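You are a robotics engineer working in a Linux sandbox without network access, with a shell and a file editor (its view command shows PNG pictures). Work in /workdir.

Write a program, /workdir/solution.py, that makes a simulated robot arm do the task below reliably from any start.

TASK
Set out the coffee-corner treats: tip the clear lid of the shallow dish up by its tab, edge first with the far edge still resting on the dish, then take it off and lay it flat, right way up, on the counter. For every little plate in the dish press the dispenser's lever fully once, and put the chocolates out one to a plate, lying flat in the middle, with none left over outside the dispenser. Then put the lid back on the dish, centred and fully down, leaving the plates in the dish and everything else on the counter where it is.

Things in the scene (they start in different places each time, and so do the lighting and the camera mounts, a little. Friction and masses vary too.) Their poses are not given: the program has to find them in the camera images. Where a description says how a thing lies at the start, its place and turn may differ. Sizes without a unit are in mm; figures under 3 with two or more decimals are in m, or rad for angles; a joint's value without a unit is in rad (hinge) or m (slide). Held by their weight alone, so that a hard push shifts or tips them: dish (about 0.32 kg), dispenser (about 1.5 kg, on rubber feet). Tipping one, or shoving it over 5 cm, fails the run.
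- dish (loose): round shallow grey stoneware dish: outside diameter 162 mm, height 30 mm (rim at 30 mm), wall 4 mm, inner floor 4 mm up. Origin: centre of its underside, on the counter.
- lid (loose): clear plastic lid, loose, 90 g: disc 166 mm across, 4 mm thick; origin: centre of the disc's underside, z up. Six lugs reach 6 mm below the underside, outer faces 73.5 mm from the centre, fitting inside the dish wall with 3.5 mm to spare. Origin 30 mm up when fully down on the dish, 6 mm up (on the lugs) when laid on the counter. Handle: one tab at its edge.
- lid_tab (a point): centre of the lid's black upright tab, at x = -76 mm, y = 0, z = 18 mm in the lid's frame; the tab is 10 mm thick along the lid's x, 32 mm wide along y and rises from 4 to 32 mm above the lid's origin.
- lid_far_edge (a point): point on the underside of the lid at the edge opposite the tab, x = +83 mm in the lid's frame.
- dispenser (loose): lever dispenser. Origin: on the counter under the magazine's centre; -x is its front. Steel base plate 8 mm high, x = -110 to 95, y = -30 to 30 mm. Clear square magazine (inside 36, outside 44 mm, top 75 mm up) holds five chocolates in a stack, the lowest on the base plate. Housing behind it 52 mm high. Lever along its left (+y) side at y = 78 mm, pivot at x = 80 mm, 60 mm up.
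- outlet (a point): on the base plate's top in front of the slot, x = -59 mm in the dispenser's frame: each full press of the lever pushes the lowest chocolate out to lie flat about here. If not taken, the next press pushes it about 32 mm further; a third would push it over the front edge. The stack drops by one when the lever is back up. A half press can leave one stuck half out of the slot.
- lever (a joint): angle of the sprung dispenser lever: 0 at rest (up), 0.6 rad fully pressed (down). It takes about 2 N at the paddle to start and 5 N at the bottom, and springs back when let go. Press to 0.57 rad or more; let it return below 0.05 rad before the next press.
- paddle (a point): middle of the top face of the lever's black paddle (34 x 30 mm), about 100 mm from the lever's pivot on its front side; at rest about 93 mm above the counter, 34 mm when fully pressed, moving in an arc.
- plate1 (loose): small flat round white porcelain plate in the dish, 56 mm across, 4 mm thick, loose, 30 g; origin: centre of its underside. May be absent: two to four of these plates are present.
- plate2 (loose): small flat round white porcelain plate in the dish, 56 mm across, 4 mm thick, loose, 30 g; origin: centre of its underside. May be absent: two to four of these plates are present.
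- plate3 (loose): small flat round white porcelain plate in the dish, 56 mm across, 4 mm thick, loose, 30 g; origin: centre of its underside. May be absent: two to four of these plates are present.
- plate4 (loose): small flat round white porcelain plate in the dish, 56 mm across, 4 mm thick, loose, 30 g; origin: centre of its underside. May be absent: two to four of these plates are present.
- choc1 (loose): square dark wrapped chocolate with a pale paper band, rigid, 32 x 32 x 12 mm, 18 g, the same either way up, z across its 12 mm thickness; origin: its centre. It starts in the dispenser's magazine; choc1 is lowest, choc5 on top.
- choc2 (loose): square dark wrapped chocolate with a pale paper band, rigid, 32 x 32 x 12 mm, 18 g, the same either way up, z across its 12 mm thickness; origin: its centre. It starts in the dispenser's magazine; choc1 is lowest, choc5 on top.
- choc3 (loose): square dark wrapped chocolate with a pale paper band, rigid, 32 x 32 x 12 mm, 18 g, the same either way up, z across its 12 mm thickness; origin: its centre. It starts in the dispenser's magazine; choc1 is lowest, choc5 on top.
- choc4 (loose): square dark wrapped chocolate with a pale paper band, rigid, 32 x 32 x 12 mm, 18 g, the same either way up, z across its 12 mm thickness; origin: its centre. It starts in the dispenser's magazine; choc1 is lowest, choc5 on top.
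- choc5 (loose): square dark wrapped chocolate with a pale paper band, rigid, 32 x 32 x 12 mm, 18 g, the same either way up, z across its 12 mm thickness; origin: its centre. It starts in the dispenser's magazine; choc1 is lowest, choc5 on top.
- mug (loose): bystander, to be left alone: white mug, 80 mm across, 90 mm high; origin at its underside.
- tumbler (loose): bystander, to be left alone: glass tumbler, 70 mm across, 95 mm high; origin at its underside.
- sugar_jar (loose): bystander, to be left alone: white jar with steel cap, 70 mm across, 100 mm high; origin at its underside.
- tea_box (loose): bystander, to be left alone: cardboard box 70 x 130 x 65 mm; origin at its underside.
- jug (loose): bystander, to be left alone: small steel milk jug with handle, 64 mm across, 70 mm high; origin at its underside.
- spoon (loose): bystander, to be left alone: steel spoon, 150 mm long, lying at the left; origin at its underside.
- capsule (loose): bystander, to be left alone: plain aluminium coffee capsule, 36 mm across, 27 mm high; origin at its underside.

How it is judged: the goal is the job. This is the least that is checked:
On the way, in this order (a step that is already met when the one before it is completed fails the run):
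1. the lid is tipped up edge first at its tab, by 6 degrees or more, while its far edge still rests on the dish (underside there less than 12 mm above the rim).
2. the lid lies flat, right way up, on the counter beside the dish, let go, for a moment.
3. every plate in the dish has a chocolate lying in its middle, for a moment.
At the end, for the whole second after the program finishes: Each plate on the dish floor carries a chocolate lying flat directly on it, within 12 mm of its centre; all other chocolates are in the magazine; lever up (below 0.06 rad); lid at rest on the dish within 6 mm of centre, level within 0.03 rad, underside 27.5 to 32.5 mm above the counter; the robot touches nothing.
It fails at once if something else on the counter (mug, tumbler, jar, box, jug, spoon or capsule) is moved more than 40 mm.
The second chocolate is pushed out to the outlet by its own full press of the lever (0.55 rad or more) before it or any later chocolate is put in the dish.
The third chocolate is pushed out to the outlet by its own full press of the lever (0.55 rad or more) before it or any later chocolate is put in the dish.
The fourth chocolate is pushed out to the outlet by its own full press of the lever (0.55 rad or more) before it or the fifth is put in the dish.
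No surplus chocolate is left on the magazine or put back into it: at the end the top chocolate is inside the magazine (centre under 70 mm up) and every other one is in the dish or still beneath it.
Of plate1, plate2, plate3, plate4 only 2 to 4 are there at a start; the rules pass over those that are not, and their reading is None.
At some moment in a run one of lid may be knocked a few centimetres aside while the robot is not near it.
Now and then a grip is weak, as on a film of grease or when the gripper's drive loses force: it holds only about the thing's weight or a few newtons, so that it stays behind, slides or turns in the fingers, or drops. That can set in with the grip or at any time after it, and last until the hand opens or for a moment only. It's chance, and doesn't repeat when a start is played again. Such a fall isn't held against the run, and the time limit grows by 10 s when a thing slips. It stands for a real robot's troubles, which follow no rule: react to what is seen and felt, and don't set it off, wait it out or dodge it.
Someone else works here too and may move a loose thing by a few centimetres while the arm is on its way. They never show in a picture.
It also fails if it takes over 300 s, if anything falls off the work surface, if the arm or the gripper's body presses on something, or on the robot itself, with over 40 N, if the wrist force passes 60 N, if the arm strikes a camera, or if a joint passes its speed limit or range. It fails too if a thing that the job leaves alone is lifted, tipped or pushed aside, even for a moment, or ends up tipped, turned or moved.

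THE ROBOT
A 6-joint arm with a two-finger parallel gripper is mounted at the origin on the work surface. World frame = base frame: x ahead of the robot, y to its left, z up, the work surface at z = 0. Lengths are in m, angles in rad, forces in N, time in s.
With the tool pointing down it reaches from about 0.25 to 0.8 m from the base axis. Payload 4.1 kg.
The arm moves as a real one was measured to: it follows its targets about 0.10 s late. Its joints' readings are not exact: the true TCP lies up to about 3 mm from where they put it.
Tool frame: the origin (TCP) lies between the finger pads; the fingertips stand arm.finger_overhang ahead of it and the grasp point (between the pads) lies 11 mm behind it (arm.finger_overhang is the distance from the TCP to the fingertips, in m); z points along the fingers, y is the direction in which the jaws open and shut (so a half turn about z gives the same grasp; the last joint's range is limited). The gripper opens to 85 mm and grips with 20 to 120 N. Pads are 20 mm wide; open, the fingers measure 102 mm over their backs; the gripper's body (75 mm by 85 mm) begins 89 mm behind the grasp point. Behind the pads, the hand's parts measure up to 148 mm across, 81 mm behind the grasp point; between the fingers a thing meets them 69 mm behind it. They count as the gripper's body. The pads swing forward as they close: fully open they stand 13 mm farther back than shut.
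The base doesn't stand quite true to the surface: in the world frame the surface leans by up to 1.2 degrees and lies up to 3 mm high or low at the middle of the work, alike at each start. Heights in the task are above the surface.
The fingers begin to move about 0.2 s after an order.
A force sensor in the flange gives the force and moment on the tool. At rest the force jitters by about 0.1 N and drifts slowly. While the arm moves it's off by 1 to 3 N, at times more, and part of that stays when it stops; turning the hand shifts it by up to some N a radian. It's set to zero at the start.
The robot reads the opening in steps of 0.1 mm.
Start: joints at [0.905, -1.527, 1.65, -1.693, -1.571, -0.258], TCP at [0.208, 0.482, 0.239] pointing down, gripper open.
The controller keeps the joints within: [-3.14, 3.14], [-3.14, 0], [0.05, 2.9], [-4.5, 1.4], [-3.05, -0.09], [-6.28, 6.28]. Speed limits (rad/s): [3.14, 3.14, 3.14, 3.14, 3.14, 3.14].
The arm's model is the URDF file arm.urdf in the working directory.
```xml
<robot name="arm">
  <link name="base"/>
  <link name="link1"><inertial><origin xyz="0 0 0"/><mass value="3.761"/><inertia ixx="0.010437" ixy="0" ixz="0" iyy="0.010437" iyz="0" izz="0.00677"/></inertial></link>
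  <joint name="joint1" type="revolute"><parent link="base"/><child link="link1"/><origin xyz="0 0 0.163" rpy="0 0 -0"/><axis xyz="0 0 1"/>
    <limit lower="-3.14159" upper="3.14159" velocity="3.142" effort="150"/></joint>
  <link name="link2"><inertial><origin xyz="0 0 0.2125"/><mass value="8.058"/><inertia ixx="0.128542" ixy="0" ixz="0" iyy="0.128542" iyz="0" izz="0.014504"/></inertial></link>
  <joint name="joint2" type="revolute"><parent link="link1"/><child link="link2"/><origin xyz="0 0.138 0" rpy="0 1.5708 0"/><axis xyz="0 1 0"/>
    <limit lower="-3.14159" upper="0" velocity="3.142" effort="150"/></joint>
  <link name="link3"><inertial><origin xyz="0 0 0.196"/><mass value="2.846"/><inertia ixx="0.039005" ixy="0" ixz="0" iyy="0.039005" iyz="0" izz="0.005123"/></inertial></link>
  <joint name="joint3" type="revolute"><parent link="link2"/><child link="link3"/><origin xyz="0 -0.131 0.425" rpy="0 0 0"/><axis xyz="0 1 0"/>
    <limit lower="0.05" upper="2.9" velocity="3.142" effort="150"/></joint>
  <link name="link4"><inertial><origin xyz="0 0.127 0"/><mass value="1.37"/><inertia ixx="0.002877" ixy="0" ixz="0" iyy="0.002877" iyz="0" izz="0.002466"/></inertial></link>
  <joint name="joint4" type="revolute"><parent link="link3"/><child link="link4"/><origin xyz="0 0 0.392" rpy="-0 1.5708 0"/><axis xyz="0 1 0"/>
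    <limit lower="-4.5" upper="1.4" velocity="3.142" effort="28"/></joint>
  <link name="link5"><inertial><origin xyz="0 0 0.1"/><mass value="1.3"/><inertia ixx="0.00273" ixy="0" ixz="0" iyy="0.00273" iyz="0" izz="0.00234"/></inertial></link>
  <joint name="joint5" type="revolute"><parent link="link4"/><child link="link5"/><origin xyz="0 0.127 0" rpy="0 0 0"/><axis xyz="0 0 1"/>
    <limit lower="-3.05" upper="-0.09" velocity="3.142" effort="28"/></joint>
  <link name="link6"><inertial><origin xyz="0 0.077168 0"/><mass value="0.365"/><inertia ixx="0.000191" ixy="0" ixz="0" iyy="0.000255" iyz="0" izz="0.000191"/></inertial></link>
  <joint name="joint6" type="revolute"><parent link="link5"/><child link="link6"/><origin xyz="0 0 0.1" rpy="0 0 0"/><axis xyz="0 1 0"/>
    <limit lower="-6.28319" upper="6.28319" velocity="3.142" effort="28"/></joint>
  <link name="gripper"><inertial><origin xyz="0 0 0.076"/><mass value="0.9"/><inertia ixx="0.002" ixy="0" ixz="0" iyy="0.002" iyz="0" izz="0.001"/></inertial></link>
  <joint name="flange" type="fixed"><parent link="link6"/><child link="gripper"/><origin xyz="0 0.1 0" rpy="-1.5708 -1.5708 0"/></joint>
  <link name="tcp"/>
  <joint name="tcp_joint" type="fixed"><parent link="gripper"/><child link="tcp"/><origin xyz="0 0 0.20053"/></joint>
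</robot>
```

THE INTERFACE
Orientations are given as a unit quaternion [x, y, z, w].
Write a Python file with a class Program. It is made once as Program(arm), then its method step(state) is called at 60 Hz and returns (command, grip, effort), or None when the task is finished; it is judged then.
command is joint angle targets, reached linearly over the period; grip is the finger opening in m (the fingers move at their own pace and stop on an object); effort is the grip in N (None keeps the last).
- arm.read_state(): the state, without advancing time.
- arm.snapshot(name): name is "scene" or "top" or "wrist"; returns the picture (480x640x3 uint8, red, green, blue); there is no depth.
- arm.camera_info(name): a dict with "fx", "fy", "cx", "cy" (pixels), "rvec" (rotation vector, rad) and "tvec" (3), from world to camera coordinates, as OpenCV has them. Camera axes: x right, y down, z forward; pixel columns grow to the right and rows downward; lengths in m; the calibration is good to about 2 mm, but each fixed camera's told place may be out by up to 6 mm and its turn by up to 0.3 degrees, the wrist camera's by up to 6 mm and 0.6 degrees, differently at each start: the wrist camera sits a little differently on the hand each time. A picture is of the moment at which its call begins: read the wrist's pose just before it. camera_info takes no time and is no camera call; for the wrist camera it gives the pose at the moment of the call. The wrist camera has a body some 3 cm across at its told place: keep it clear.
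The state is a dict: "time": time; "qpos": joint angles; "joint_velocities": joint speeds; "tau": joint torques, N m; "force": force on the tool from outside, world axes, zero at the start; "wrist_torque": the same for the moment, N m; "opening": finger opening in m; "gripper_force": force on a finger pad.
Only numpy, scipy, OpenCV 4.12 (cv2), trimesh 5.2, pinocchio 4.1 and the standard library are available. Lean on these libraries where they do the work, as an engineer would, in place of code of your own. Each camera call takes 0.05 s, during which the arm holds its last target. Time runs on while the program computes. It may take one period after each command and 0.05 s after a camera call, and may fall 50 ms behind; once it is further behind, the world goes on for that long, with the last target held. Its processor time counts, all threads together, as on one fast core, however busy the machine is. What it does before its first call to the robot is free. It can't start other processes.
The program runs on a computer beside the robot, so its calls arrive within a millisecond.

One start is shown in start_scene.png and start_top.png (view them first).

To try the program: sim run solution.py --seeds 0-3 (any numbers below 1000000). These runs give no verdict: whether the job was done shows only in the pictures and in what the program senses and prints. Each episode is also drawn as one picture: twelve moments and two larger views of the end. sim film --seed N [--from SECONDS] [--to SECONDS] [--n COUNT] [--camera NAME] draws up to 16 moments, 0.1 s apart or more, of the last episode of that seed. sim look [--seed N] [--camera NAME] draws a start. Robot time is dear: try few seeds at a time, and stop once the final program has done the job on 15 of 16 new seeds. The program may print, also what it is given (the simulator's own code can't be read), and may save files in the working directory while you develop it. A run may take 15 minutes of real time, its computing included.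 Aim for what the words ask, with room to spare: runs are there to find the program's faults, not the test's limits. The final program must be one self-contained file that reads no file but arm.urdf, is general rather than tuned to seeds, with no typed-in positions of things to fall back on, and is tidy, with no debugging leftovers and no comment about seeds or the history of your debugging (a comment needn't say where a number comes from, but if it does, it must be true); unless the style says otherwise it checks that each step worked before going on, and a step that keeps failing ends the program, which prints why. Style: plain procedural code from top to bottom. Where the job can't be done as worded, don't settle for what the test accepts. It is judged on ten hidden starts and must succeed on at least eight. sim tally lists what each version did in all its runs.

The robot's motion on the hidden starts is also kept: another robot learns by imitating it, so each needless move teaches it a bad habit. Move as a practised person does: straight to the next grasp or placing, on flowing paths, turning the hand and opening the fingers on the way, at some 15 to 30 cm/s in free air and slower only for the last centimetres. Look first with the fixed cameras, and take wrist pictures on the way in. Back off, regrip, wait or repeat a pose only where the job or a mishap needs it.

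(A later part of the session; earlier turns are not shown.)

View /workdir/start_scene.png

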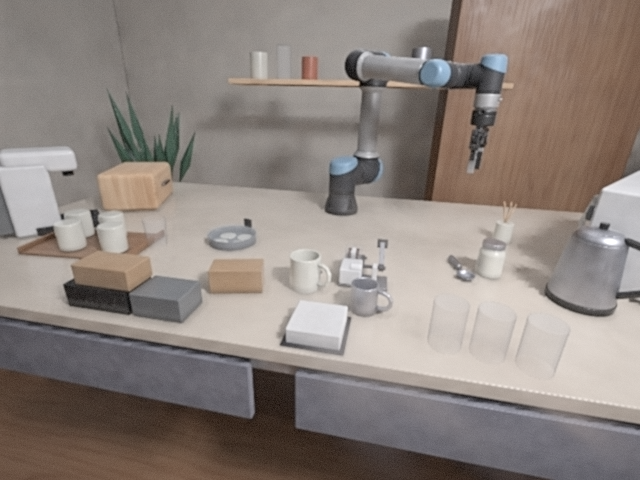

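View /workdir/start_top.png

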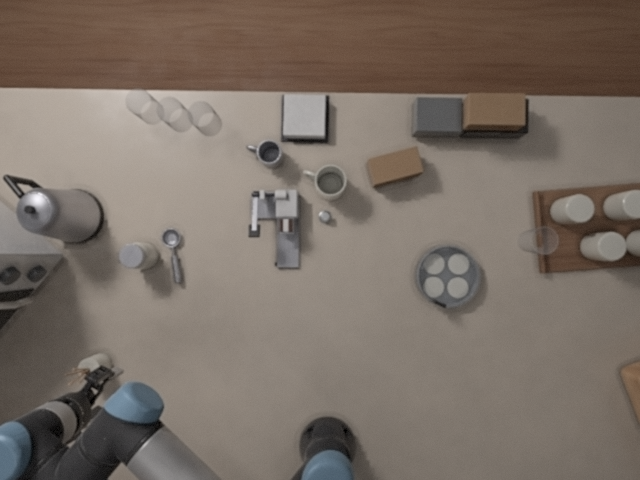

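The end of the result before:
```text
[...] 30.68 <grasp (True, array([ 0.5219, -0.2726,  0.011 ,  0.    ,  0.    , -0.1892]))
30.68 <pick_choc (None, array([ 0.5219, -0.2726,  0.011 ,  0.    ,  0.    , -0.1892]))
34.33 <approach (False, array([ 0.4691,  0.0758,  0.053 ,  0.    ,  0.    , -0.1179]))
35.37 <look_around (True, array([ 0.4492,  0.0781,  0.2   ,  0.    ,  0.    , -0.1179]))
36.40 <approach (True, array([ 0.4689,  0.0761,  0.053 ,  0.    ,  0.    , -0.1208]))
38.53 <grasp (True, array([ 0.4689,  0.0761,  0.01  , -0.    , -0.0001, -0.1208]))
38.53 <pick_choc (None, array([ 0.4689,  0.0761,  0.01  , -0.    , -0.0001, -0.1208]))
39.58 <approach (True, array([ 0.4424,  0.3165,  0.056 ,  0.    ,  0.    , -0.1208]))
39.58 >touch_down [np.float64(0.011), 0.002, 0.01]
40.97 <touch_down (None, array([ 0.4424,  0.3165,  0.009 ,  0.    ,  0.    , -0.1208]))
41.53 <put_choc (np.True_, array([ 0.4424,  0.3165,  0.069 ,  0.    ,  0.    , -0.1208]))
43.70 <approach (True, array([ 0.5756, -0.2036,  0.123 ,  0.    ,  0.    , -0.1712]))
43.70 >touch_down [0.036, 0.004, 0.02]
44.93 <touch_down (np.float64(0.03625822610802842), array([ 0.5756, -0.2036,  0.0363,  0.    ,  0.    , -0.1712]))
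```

```bash
cd /workdir/dev && python - <<'E'
from replay import *
out=[]
for seed in (24,21,25):
    R=load(seed);T=[r[1] for r in R if r[0]=='ev' and r[2]=='<put_choc'];P=pictures(R);so.set_up_arm(Arm({'state':P[0][0][4]}))
    for t in T[:2]:
        p=min(P,key=lambda p:abs(p[0][4]['time']-t))[0]
        robot.arm=Arm({'state':p[4],p[1]:p[2:4]});robot.camera_fix=p[6];vars(scene).update(copy.deepcopy(p[7]));v=so.take_picture('wrist');FITS.clear();b=scene.choc;so.see_choc(v,.02)
        f=max(FITS,key=lambda f:f[3][1]);print(seed,v.hand[2,3],[round(float(f[3][1]),2) for f in FITS],(scene.choc-b)[:2]*1e3)
        out.append(overlay(p[2],[f],3,v.seen)[560:1100,520:1140])
save('m.png',mosaic(out,3))
E
```

View /workdir/pics/m.png

```text
24 0.033101084579902816 [0.62, 0.66, 0.59, 0.59] [-1.9605  0.5817]
24 0.035646655007002745 [0.61, 0.61, 0.61, 0.6] [-1.4902  0.518 ]
21 0.031616589257101486 [0.63, 0.62, 0.6, 0.6] [-0.547   0.9319]
21 0.0317204179228001 [0.61, 0.6, 0.55, 0.56] [-1.471   0.1345]
25 0.03194096184124224 [0.66, 0.63, 0.57, 0.64] [-1.0521 -0.041 ]
25 0.034646648478249595 [0.69, 0.68, 0.77, 0.77] [-0.6125  0.0507]
```

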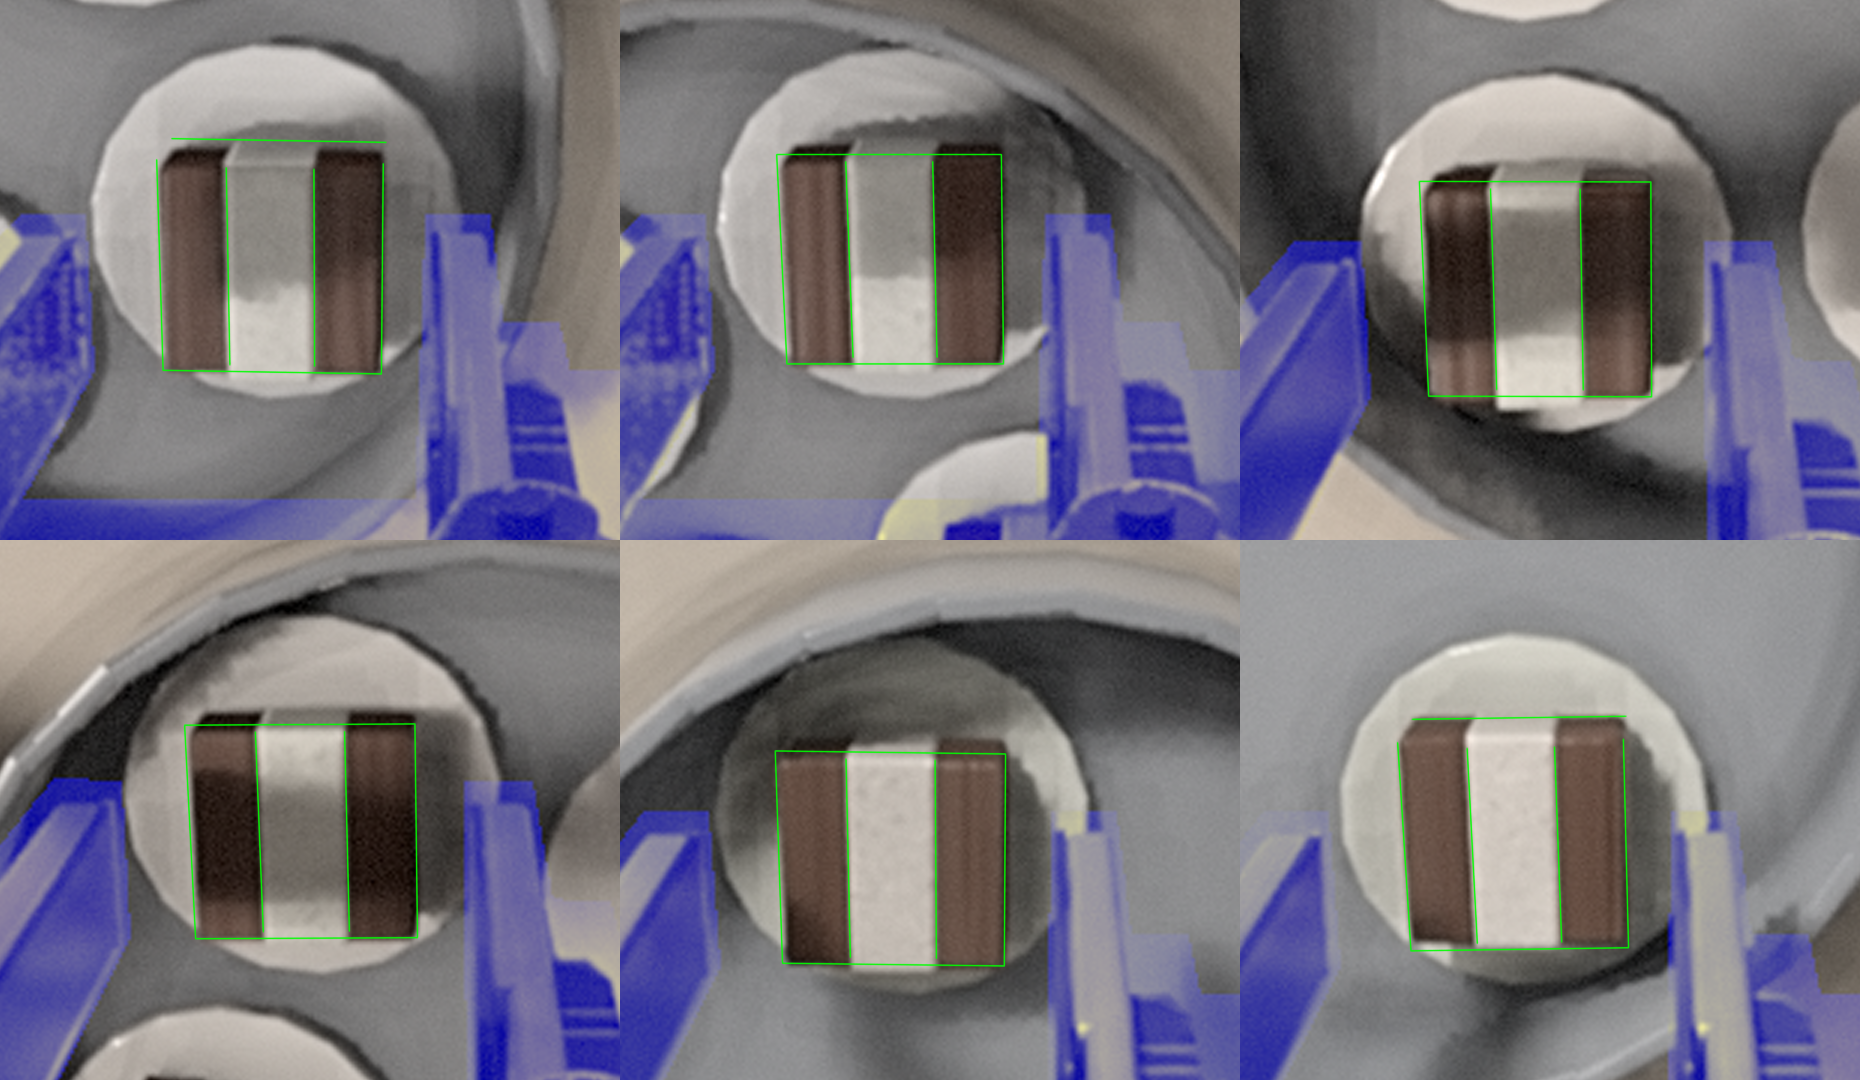

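```bash
cd /workdir/dev && cat > e1.py <<'E'
from ed import *
rep('''        if agreement > 0.5:
            scene.choc =''','''        if agreement > 0.45:
            scene.choc =''')
done()
E
python e1.py; python -m pyflakes ../solution.py; awk 'length>120' ../solution.py; cp ../solution.py final_candidate.py
cat > fin.sh <<'E'
#!/bin/bash
cd /workdir; sim run solution.py --seeds $1 | tee /tmp/out.txt | grep -v drawn; cat /tmp/out.txt >> dev/final_log.txt
python - <<'P'
import re,subprocess,cv2,numpy as np
t=open('/tmp/out.txt').read();out=[]
for s,T in re.findall(r'seed (\d+): (?:ran \(|stopped at )([\d.]+)',t):
    o=subprocess.run(f'sim film --seed {s} --camera wrist --from {float(T)-.3} --n 2',shell=True,capture_output=True,text=True).stdout
    w=cv2.imread(o.split()[-1])[:,600:];w=cv2.resize(w[60:420,220:600],(570,540),interpolation=cv2.INTER_CUBIC);cv2.putText(w,s,(5,30),0,1,(0,255,255),2)
    f=cv2.imread(re.search(rf'seed {s} drawn, picture: (\S+)',t)[1])[675:,600:]
    out.append(np.vstack([w,cv2.resize(f,(570,428))]))
cv2.imwrite('/workdir/pics/ends.png',np.hstack(out))
P
E
chmod +x fin.sh; ./fin.sh 200-203
```

View /workdir/pics/ends.png

```text
seed 200: ran (50.62 s)
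  peaks (forces smoothed over 0.04 s; joint_speed as a share of its limit): {'wrist_N': 14.01, 'joint_speed': 0.51}
  printed:
    done: 4 plates served
seed 201: ran (40.73 s, 0.06 s of it while the program computed)
  peaks (forces smoothed over 0.04 s; joint_speed as a share of its limit): {'wrist_N': 14.61, 'joint_speed': 0.55}
  printed:
    done: 3 plates served
seed 202: ran (44.02 s)
  peaks (forces smoothed over 0.04 s; joint_speed as a share of its limit): {'wrist_N': 16.05, 'joint_speed': 0.51}; upsets: ['lid knocked at 22.6 s']
  printed:
    done: 3 plates served
seed 203: ran (35.27 s)
  peaks (forces smoothed over 0.04 s; joint_speed as a share of its limit): {'wrist_N': 13.44, 'joint_speed': 0.48}; upsets: ['lid knocked at 27.3 s']
  printed:
    done: 2 plates served
4 run
```

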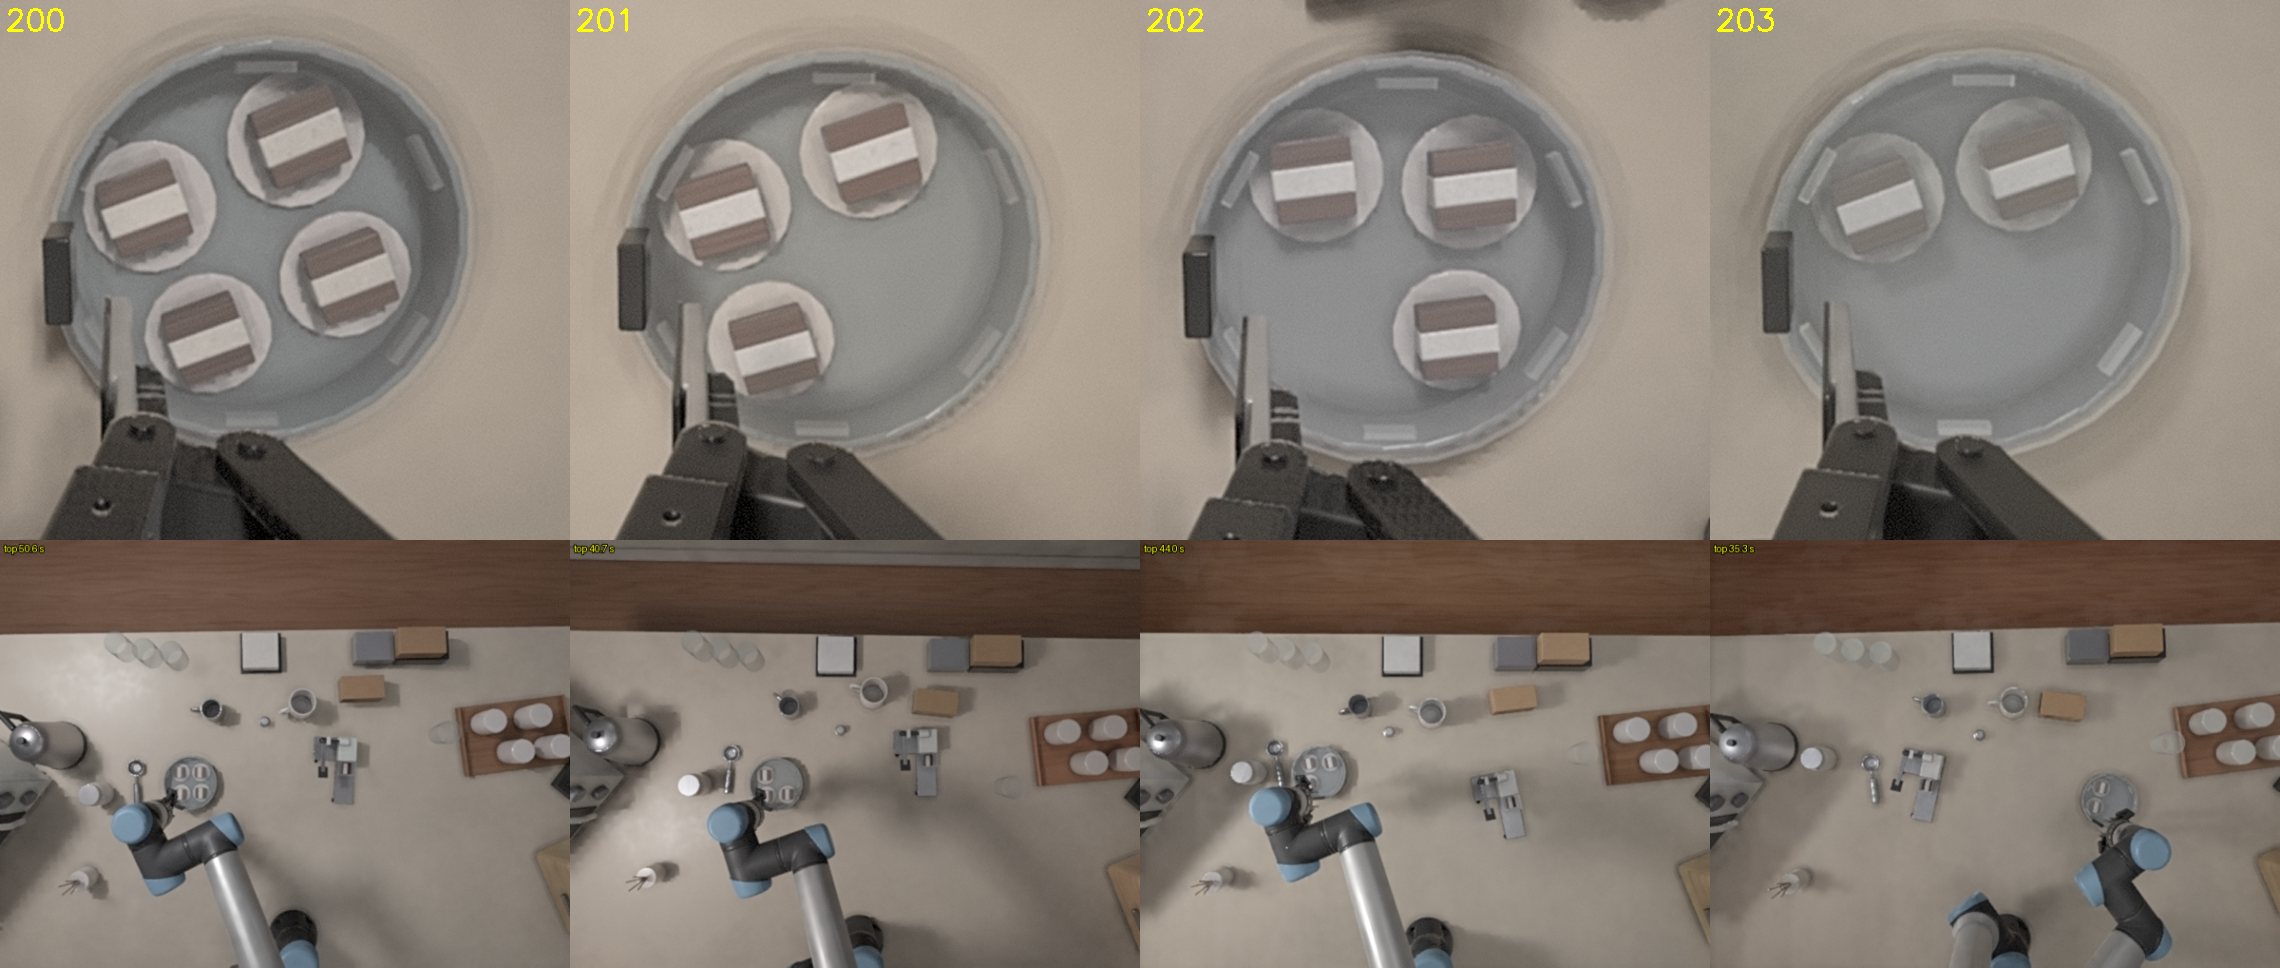

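```bash
cd /workdir/dev && ./fin.sh 204-207
```

View /workdir/pics/ends.png

```text
seed 204: ran (54.02 s, 0.07 s of it while the program computed)
  peaks (forces smoothed over 0.04 s; joint_speed as a share of its limit): {'wrist_N': 14.85, 'joint_speed': 0.45}
  printed:
    done: 4 plates served
seed 205: ran (46.72 s)
  peaks (forces smoothed over 0.04 s; joint_speed as a share of its limit): {'wrist_N': 15.54, 'joint_speed': 0.54}
  printed:
    done: 4 plates served
seed 206: ran (49.82 s)
  peaks (forces smoothed over 0.04 s; joint_speed as a share of its limit): {'wrist_N': 14.79, 'joint_speed': 0.62}
  printed:
    done: 4 plates served
seed 207: ran (33.87 s, 0.05 s of it while the program computed)
  peaks (forces smoothed over 0.04 s; joint_speed as a share of its limit): {'wrist_N': 14.65, 'joint_speed': 0.6}; upsets: ['lid knocked at 8.8 s']
  printed:
    done: 2 plates served
4 run
```

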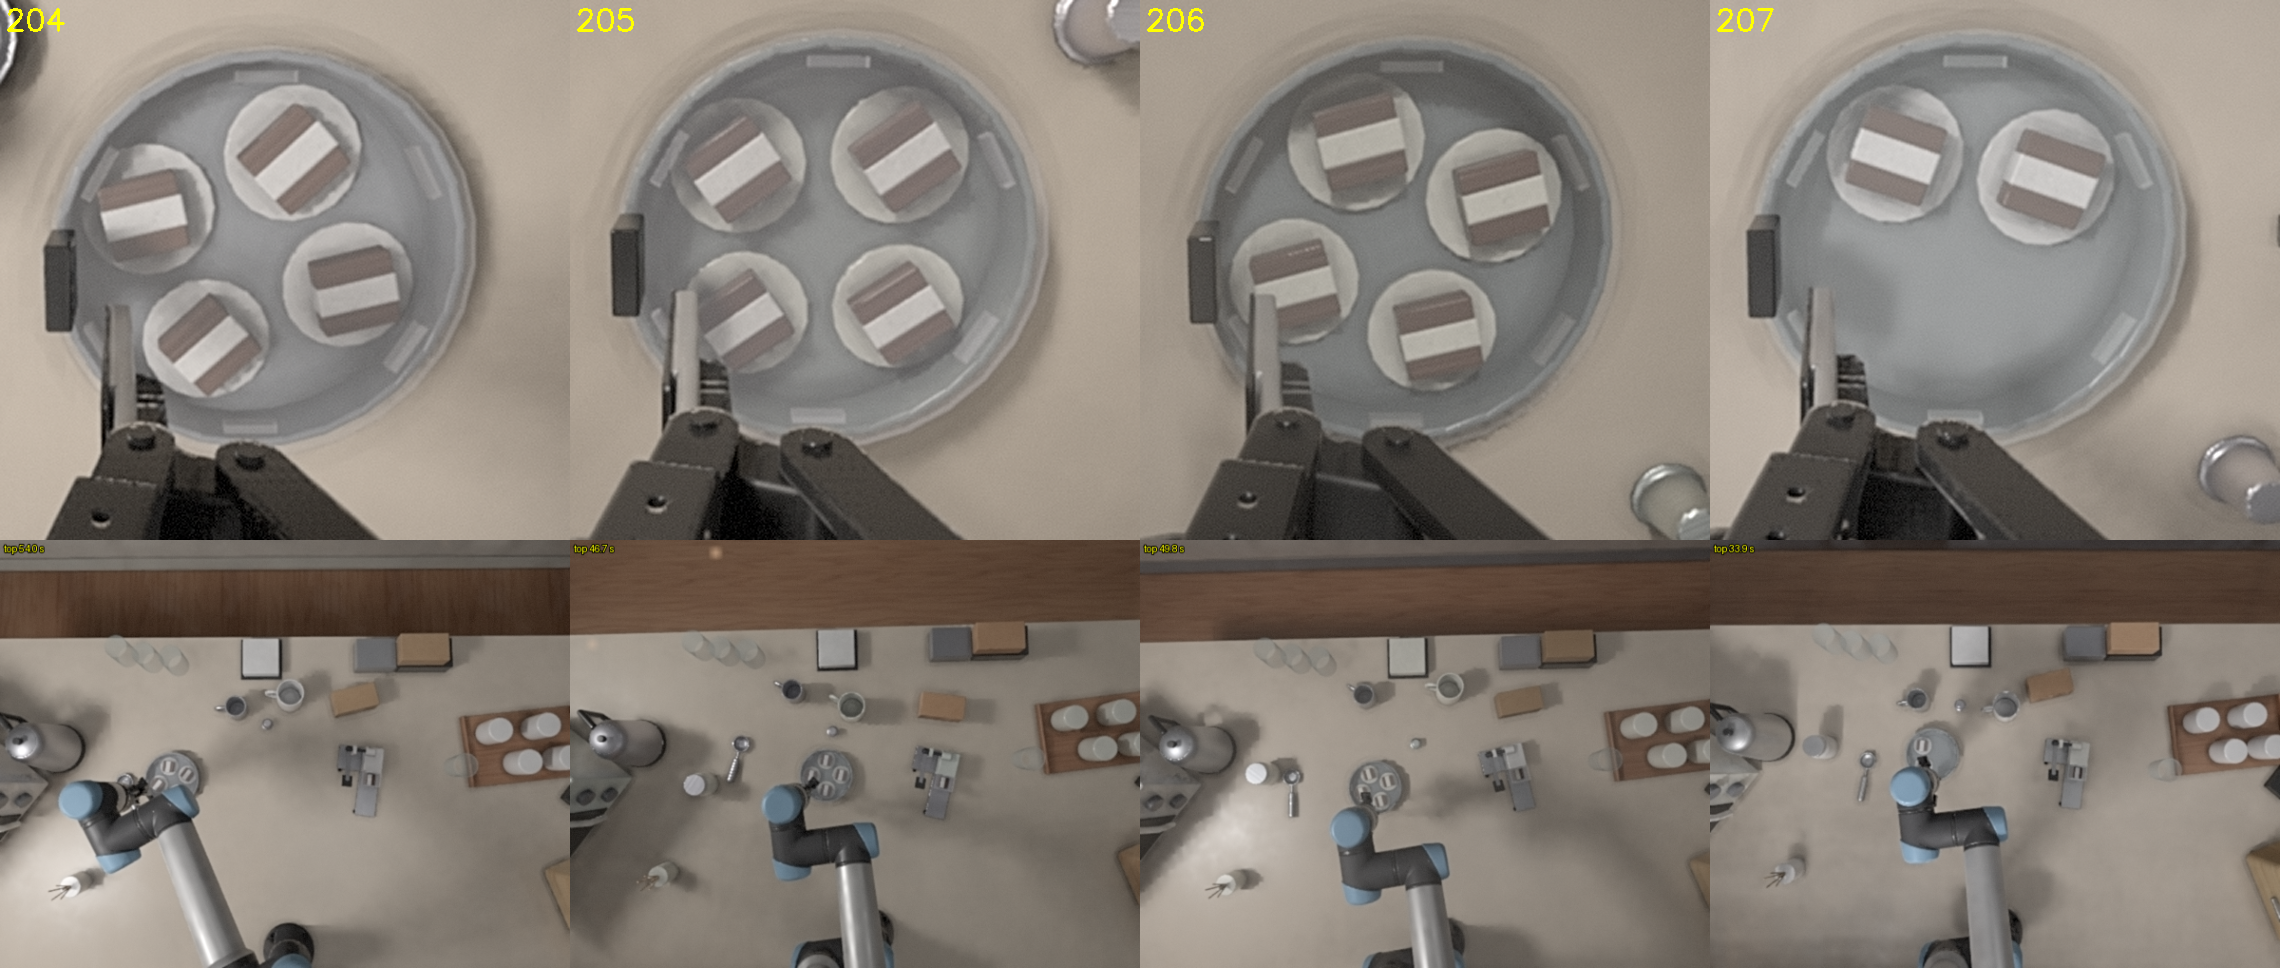

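```bash
cd /workdir/dev && ./fin.sh 208-211
```

View /workdir/pics/ends.png

```text
seed 208: ran (42.93 s)
  peaks (forces smoothed over 0.04 s; joint_speed as a share of its limit): {'wrist_N': 15.5, 'joint_speed': 0.51}
  printed:
    done: 3 plates served
seed 209: ran (43.13 s, 0.08 s of it while the program computed)
  peaks (forces smoothed over 0.04 s; joint_speed as a share of its limit): {'wrist_N': 14.46, 'joint_speed': 0.34}
  printed:
    done: 3 plates served
seed 210: ran (53.43 s)
  peaks (forces smoothed over 0.04 s; joint_speed as a share of its limit): {'wrist_N': 14.63, 'joint_speed': 0.63}; upsets: ['lid knocked at 21.8 s']
  printed:
    done: 4 plates served
seed 211: ran (55.23 s, 0.06 s of it while the program computed)
  peaks (forces smoothed over 0.04 s; joint_speed as a share of its limit): {'wrist_N': 14.57, 'joint_speed': 0.55}; upsets: ['lid knocked at 21.6 s']
  printed:
    done: 4 plates served
4 run
```

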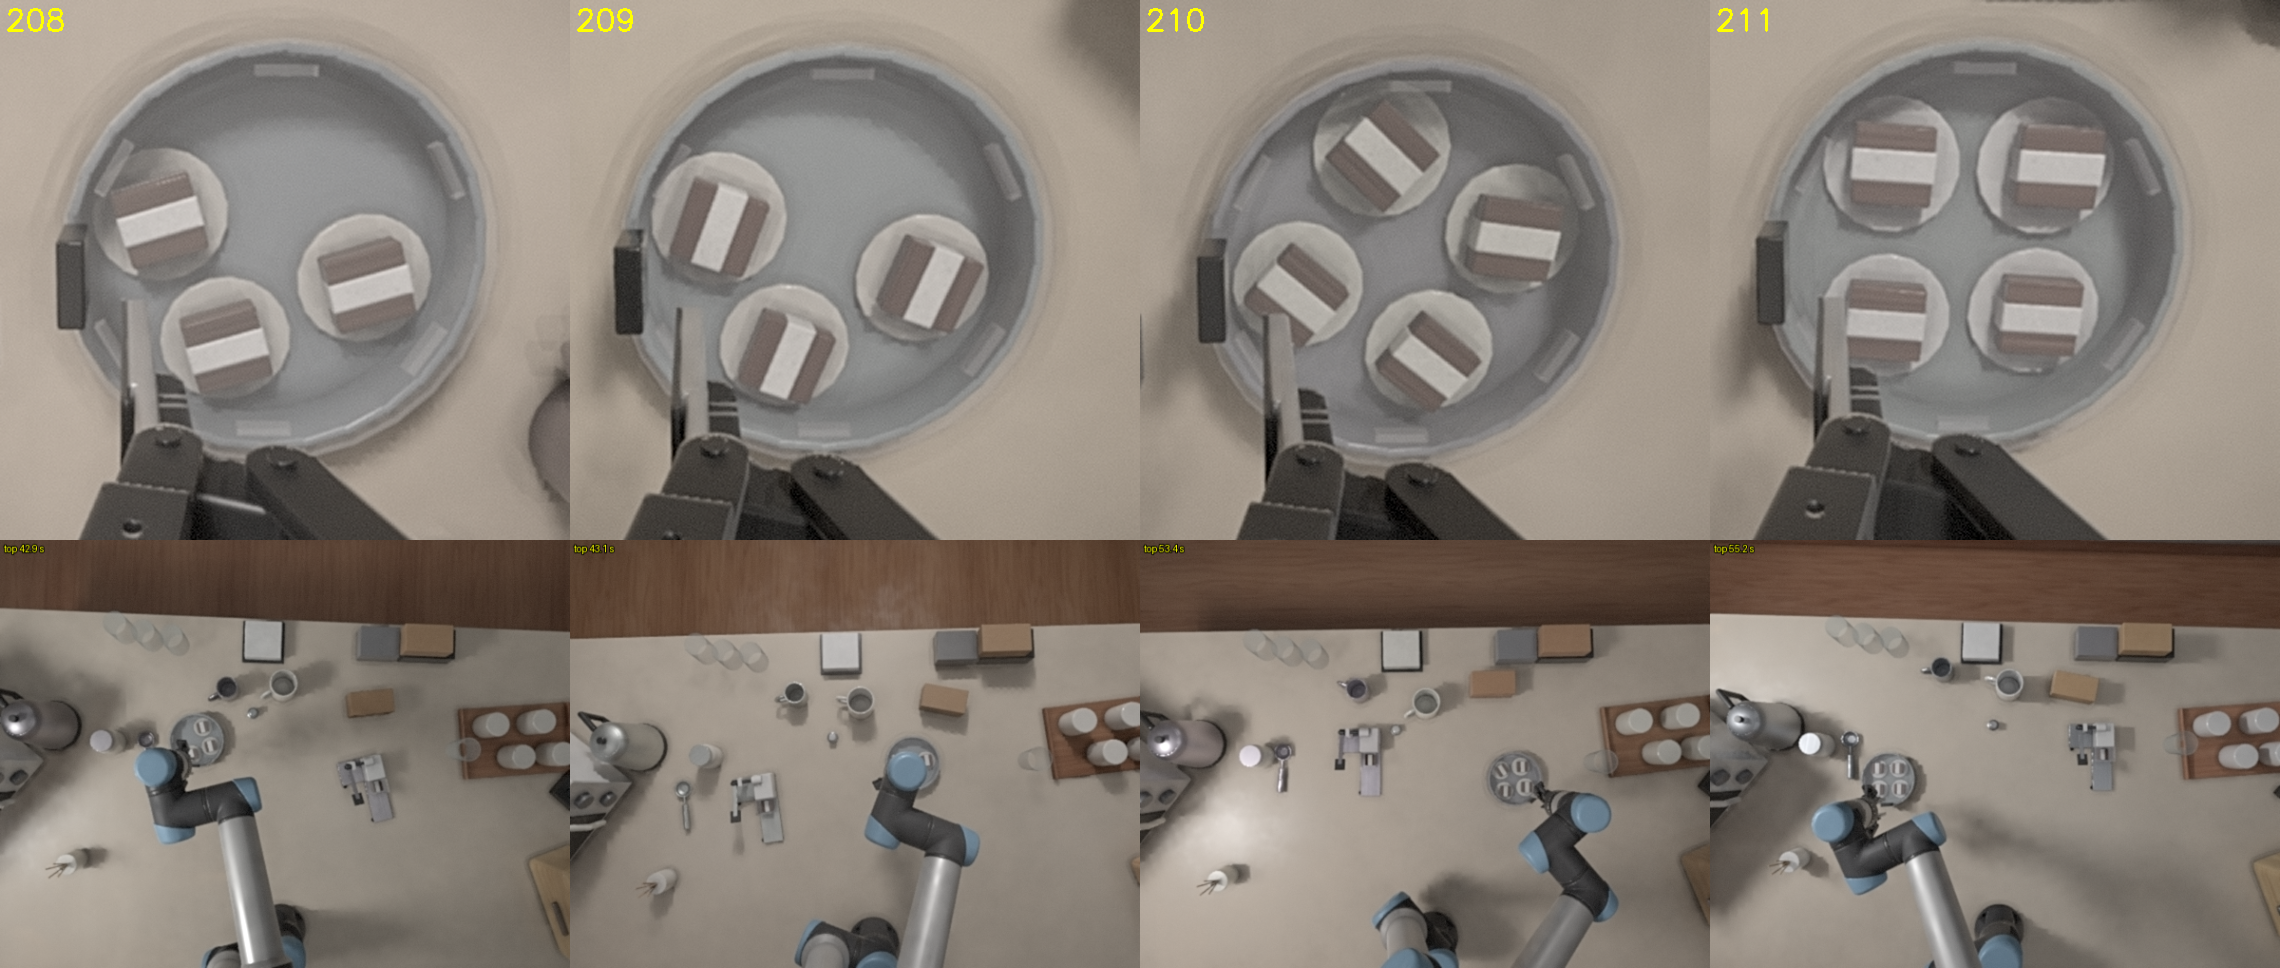

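```bash
cd /workdir/dev && ./fin.sh 212-215
```

View /workdir/pics/ends.png

```text
seed 212: ran (38.36 s, 0.06 s of it while the program computed)
  peaks (forces smoothed over 0.04 s; joint_speed as a share of its limit): {'wrist_N': 13.88, 'joint_speed': 0.61}
  printed:
    done: 2 plates served
seed 213: ran (52.91 s, 0.09 s of it while the program computed)
  peaks (forces smoothed over 0.04 s; joint_speed as a share of its limit): {'wrist_N': 14.28, 'joint_speed': 0.61}
  printed:
    done: 4 plates served
seed 214: ran (39.63 s)
  peaks (forces smoothed over 0.04 s; joint_speed as a share of its limit): {'wrist_N': 13.75, 'joint_speed': 0.54}; upsets: ['lid knocked at 23.5 s']
  printed:
    done: 3 plates served
seed 215: ran (30.87 s, 0.06 s of it while the program computed)
  peaks (forces smoothed over 0.04 s; joint_speed as a share of its limit): {'wrist_N': 13.38, 'joint_speed': 0.62}
  printed:
    done: 2 plates served
4 run
```

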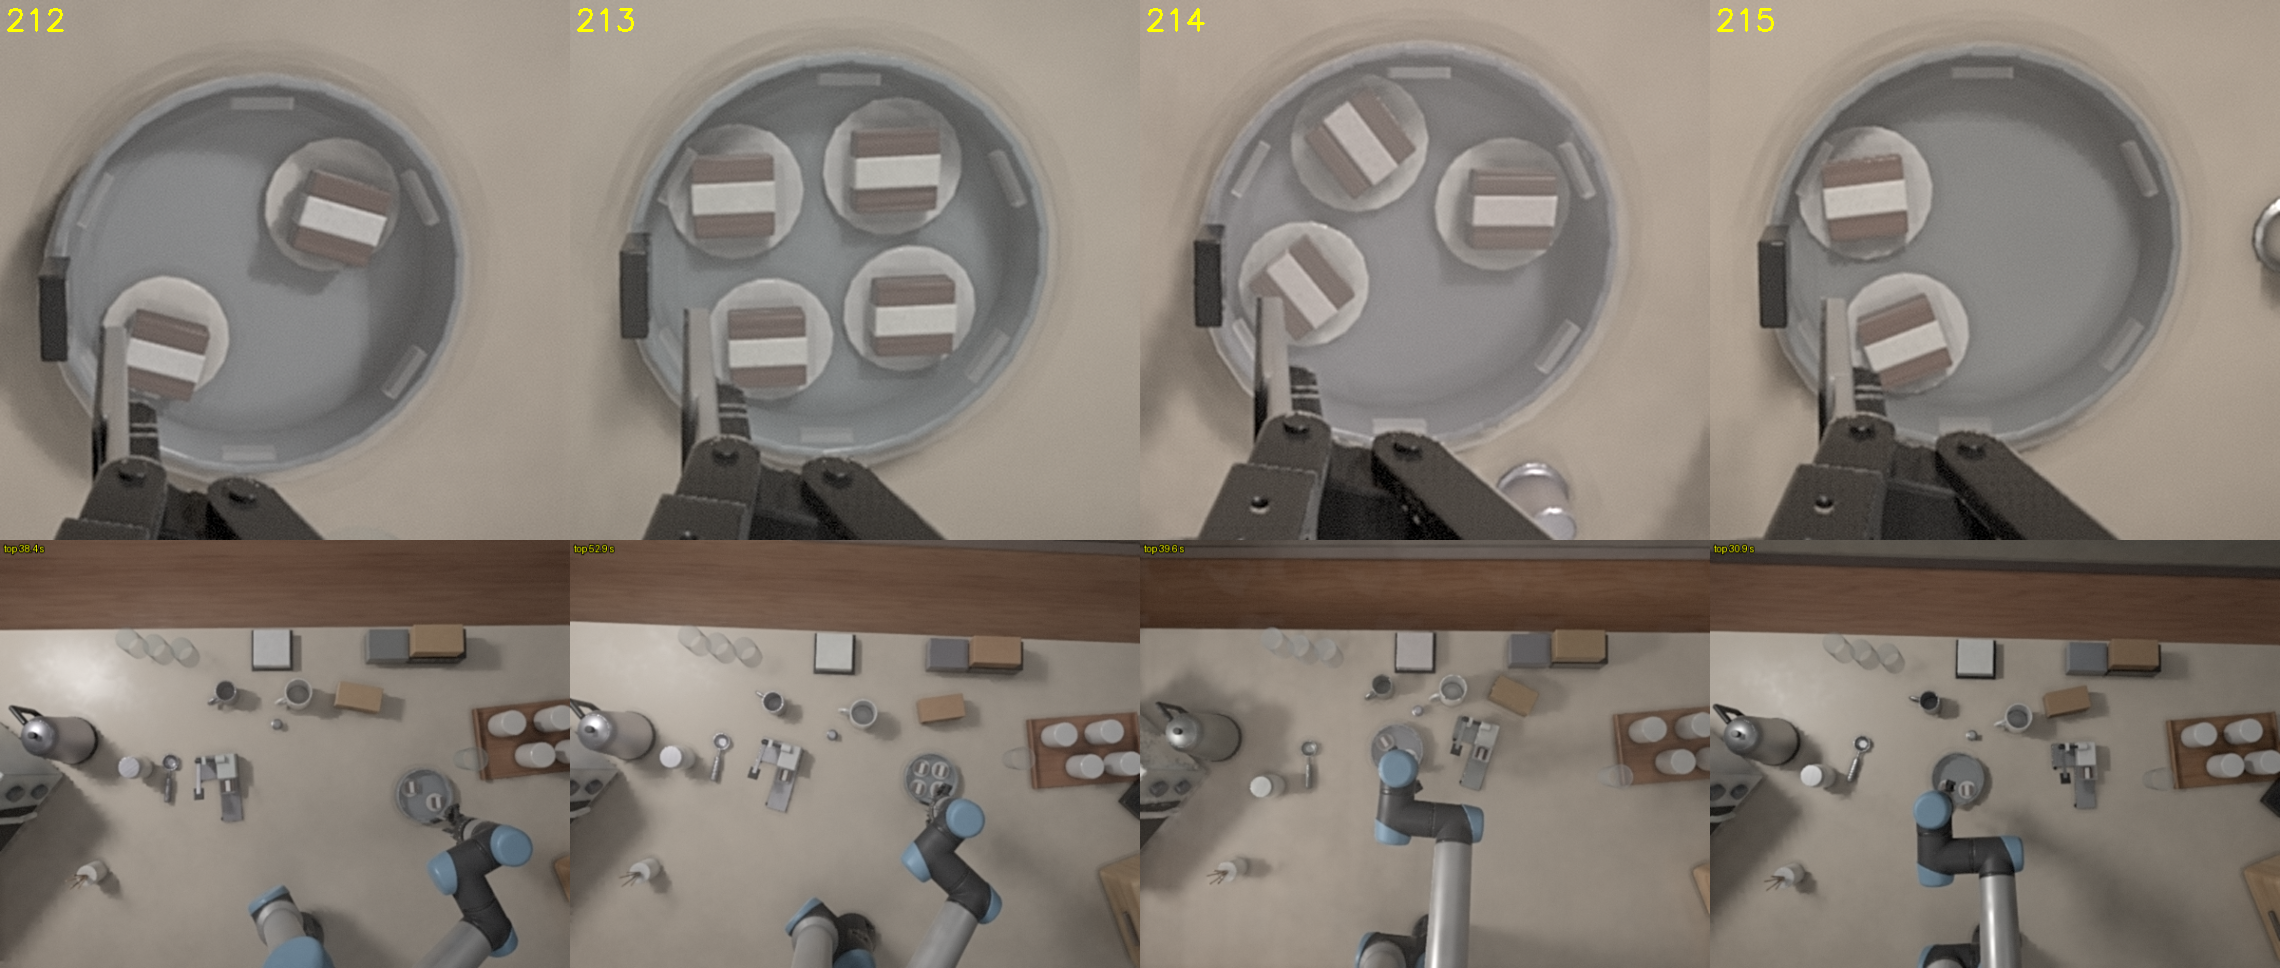

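```bash
cd /workdir && cmp solution.py dev/final_candidate.py && echo unchanged; rm -f logged.py dropping.py faulty.py; sim tally | tail -14; grep -n "open(\|seed\|debug" solution.py; wc -l solution.py; grep -c knocked dev/final_log.txt; sim film --seed 215 --camera wrist --from 2.6 --to 5.9 --n 12
```

```text
unchanged
versions 1-9: 44 runs
version 10, logged.py: 4 runs, on seeds 13-14,16-17; peak wrist force 14 N, highest fall 2 mm, largest shift of a thing to be left alone 0 mm
version 11, faulty.py: 3 runs, on seeds 14,18-19; peak wrist force 15 N, highest fall 2 mm, largest shift of a thing to be left alone 0 mm
version 12, dropping.py: 3 runs, on seeds 20-22; peak wrist force 65 N, highest fall 25 mm, largest shift of a thing to be left alone 0 mm
version 13, faulty.py: 2 runs, on seeds 21,23; peak wrist force 15 N, highest fall 17 mm, largest shift of a thing to be left alone 0 mm
version 14, solution.py: 4 runs, on seeds 100-103; peak wrist force 15 N, highest fall 11 mm, largest shift of a thing to be left alone 0 mm
version 15, logged.py: 2 runs, on seeds 101,103; peak wrist force 16 N, highest fall 2 mm, largest shift of a thing to be left alone 0 mm
version 16, logged.py: 3 runs, on seeds 14,21,103; peak wrist force 15 N, highest fall 2 mm, largest shift of a thing to be left alone 0 mm
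version 17, faulty.py: 1 runs, on seeds 24; peak wrist force 15 N, highest fall 2 mm, largest shift of a thing to be left alone 0 mm
version 18, dropping.py: 2 runs, on seeds 25-26; peak wrist force 67 N, highest fall 77 mm, largest shift of a thing to be left alone 0 mm
version 19, logged.py: 1 runs, on seeds 25; peak wrist force 14 N, highest fall 2 mm, largest shift of a thing to be left alone 0 mm
version 20, faulty.py: 1 runs, on seeds 26; peak wrist force 16 N, highest fall 67 mm, largest shift of a thing to be left alone 0 mm
version 21, solution.py as it stands: 16 runs, on seeds 200-215; peak wrist force 16 N, highest fall 2 mm, largest shift of a thing to be left alone 0 mm
1192 solution.py
6
picture: /workdir/pics/part_20_215.png
```

View /workdir/pics/part_20_215.png

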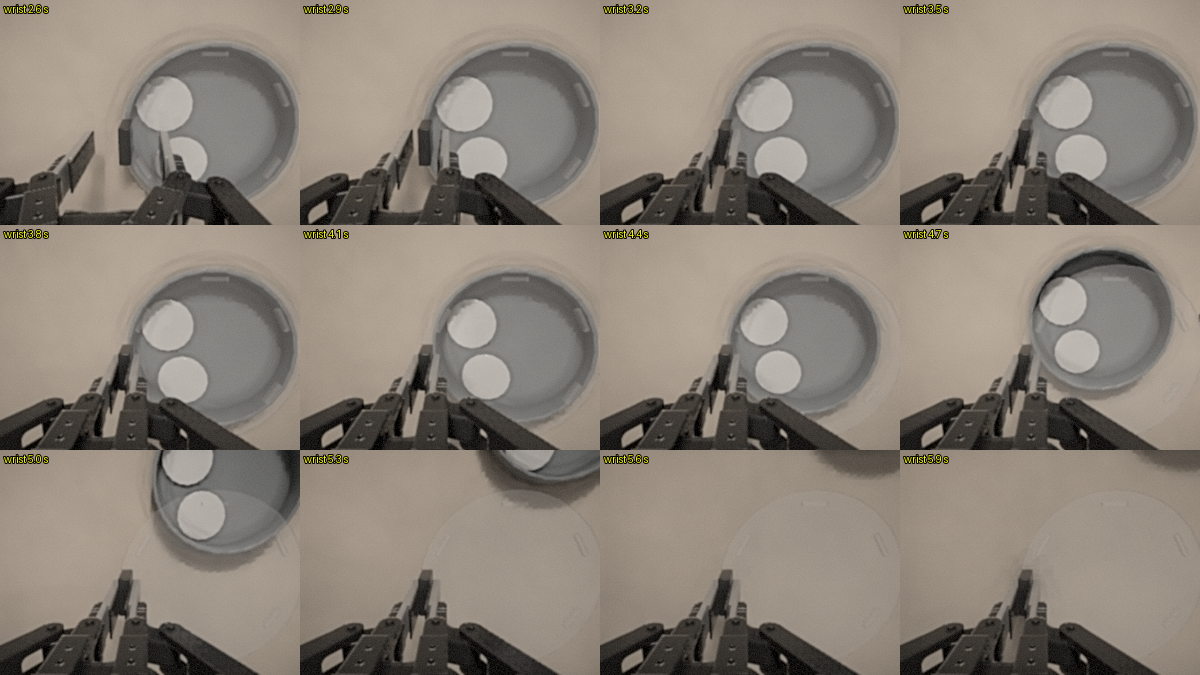

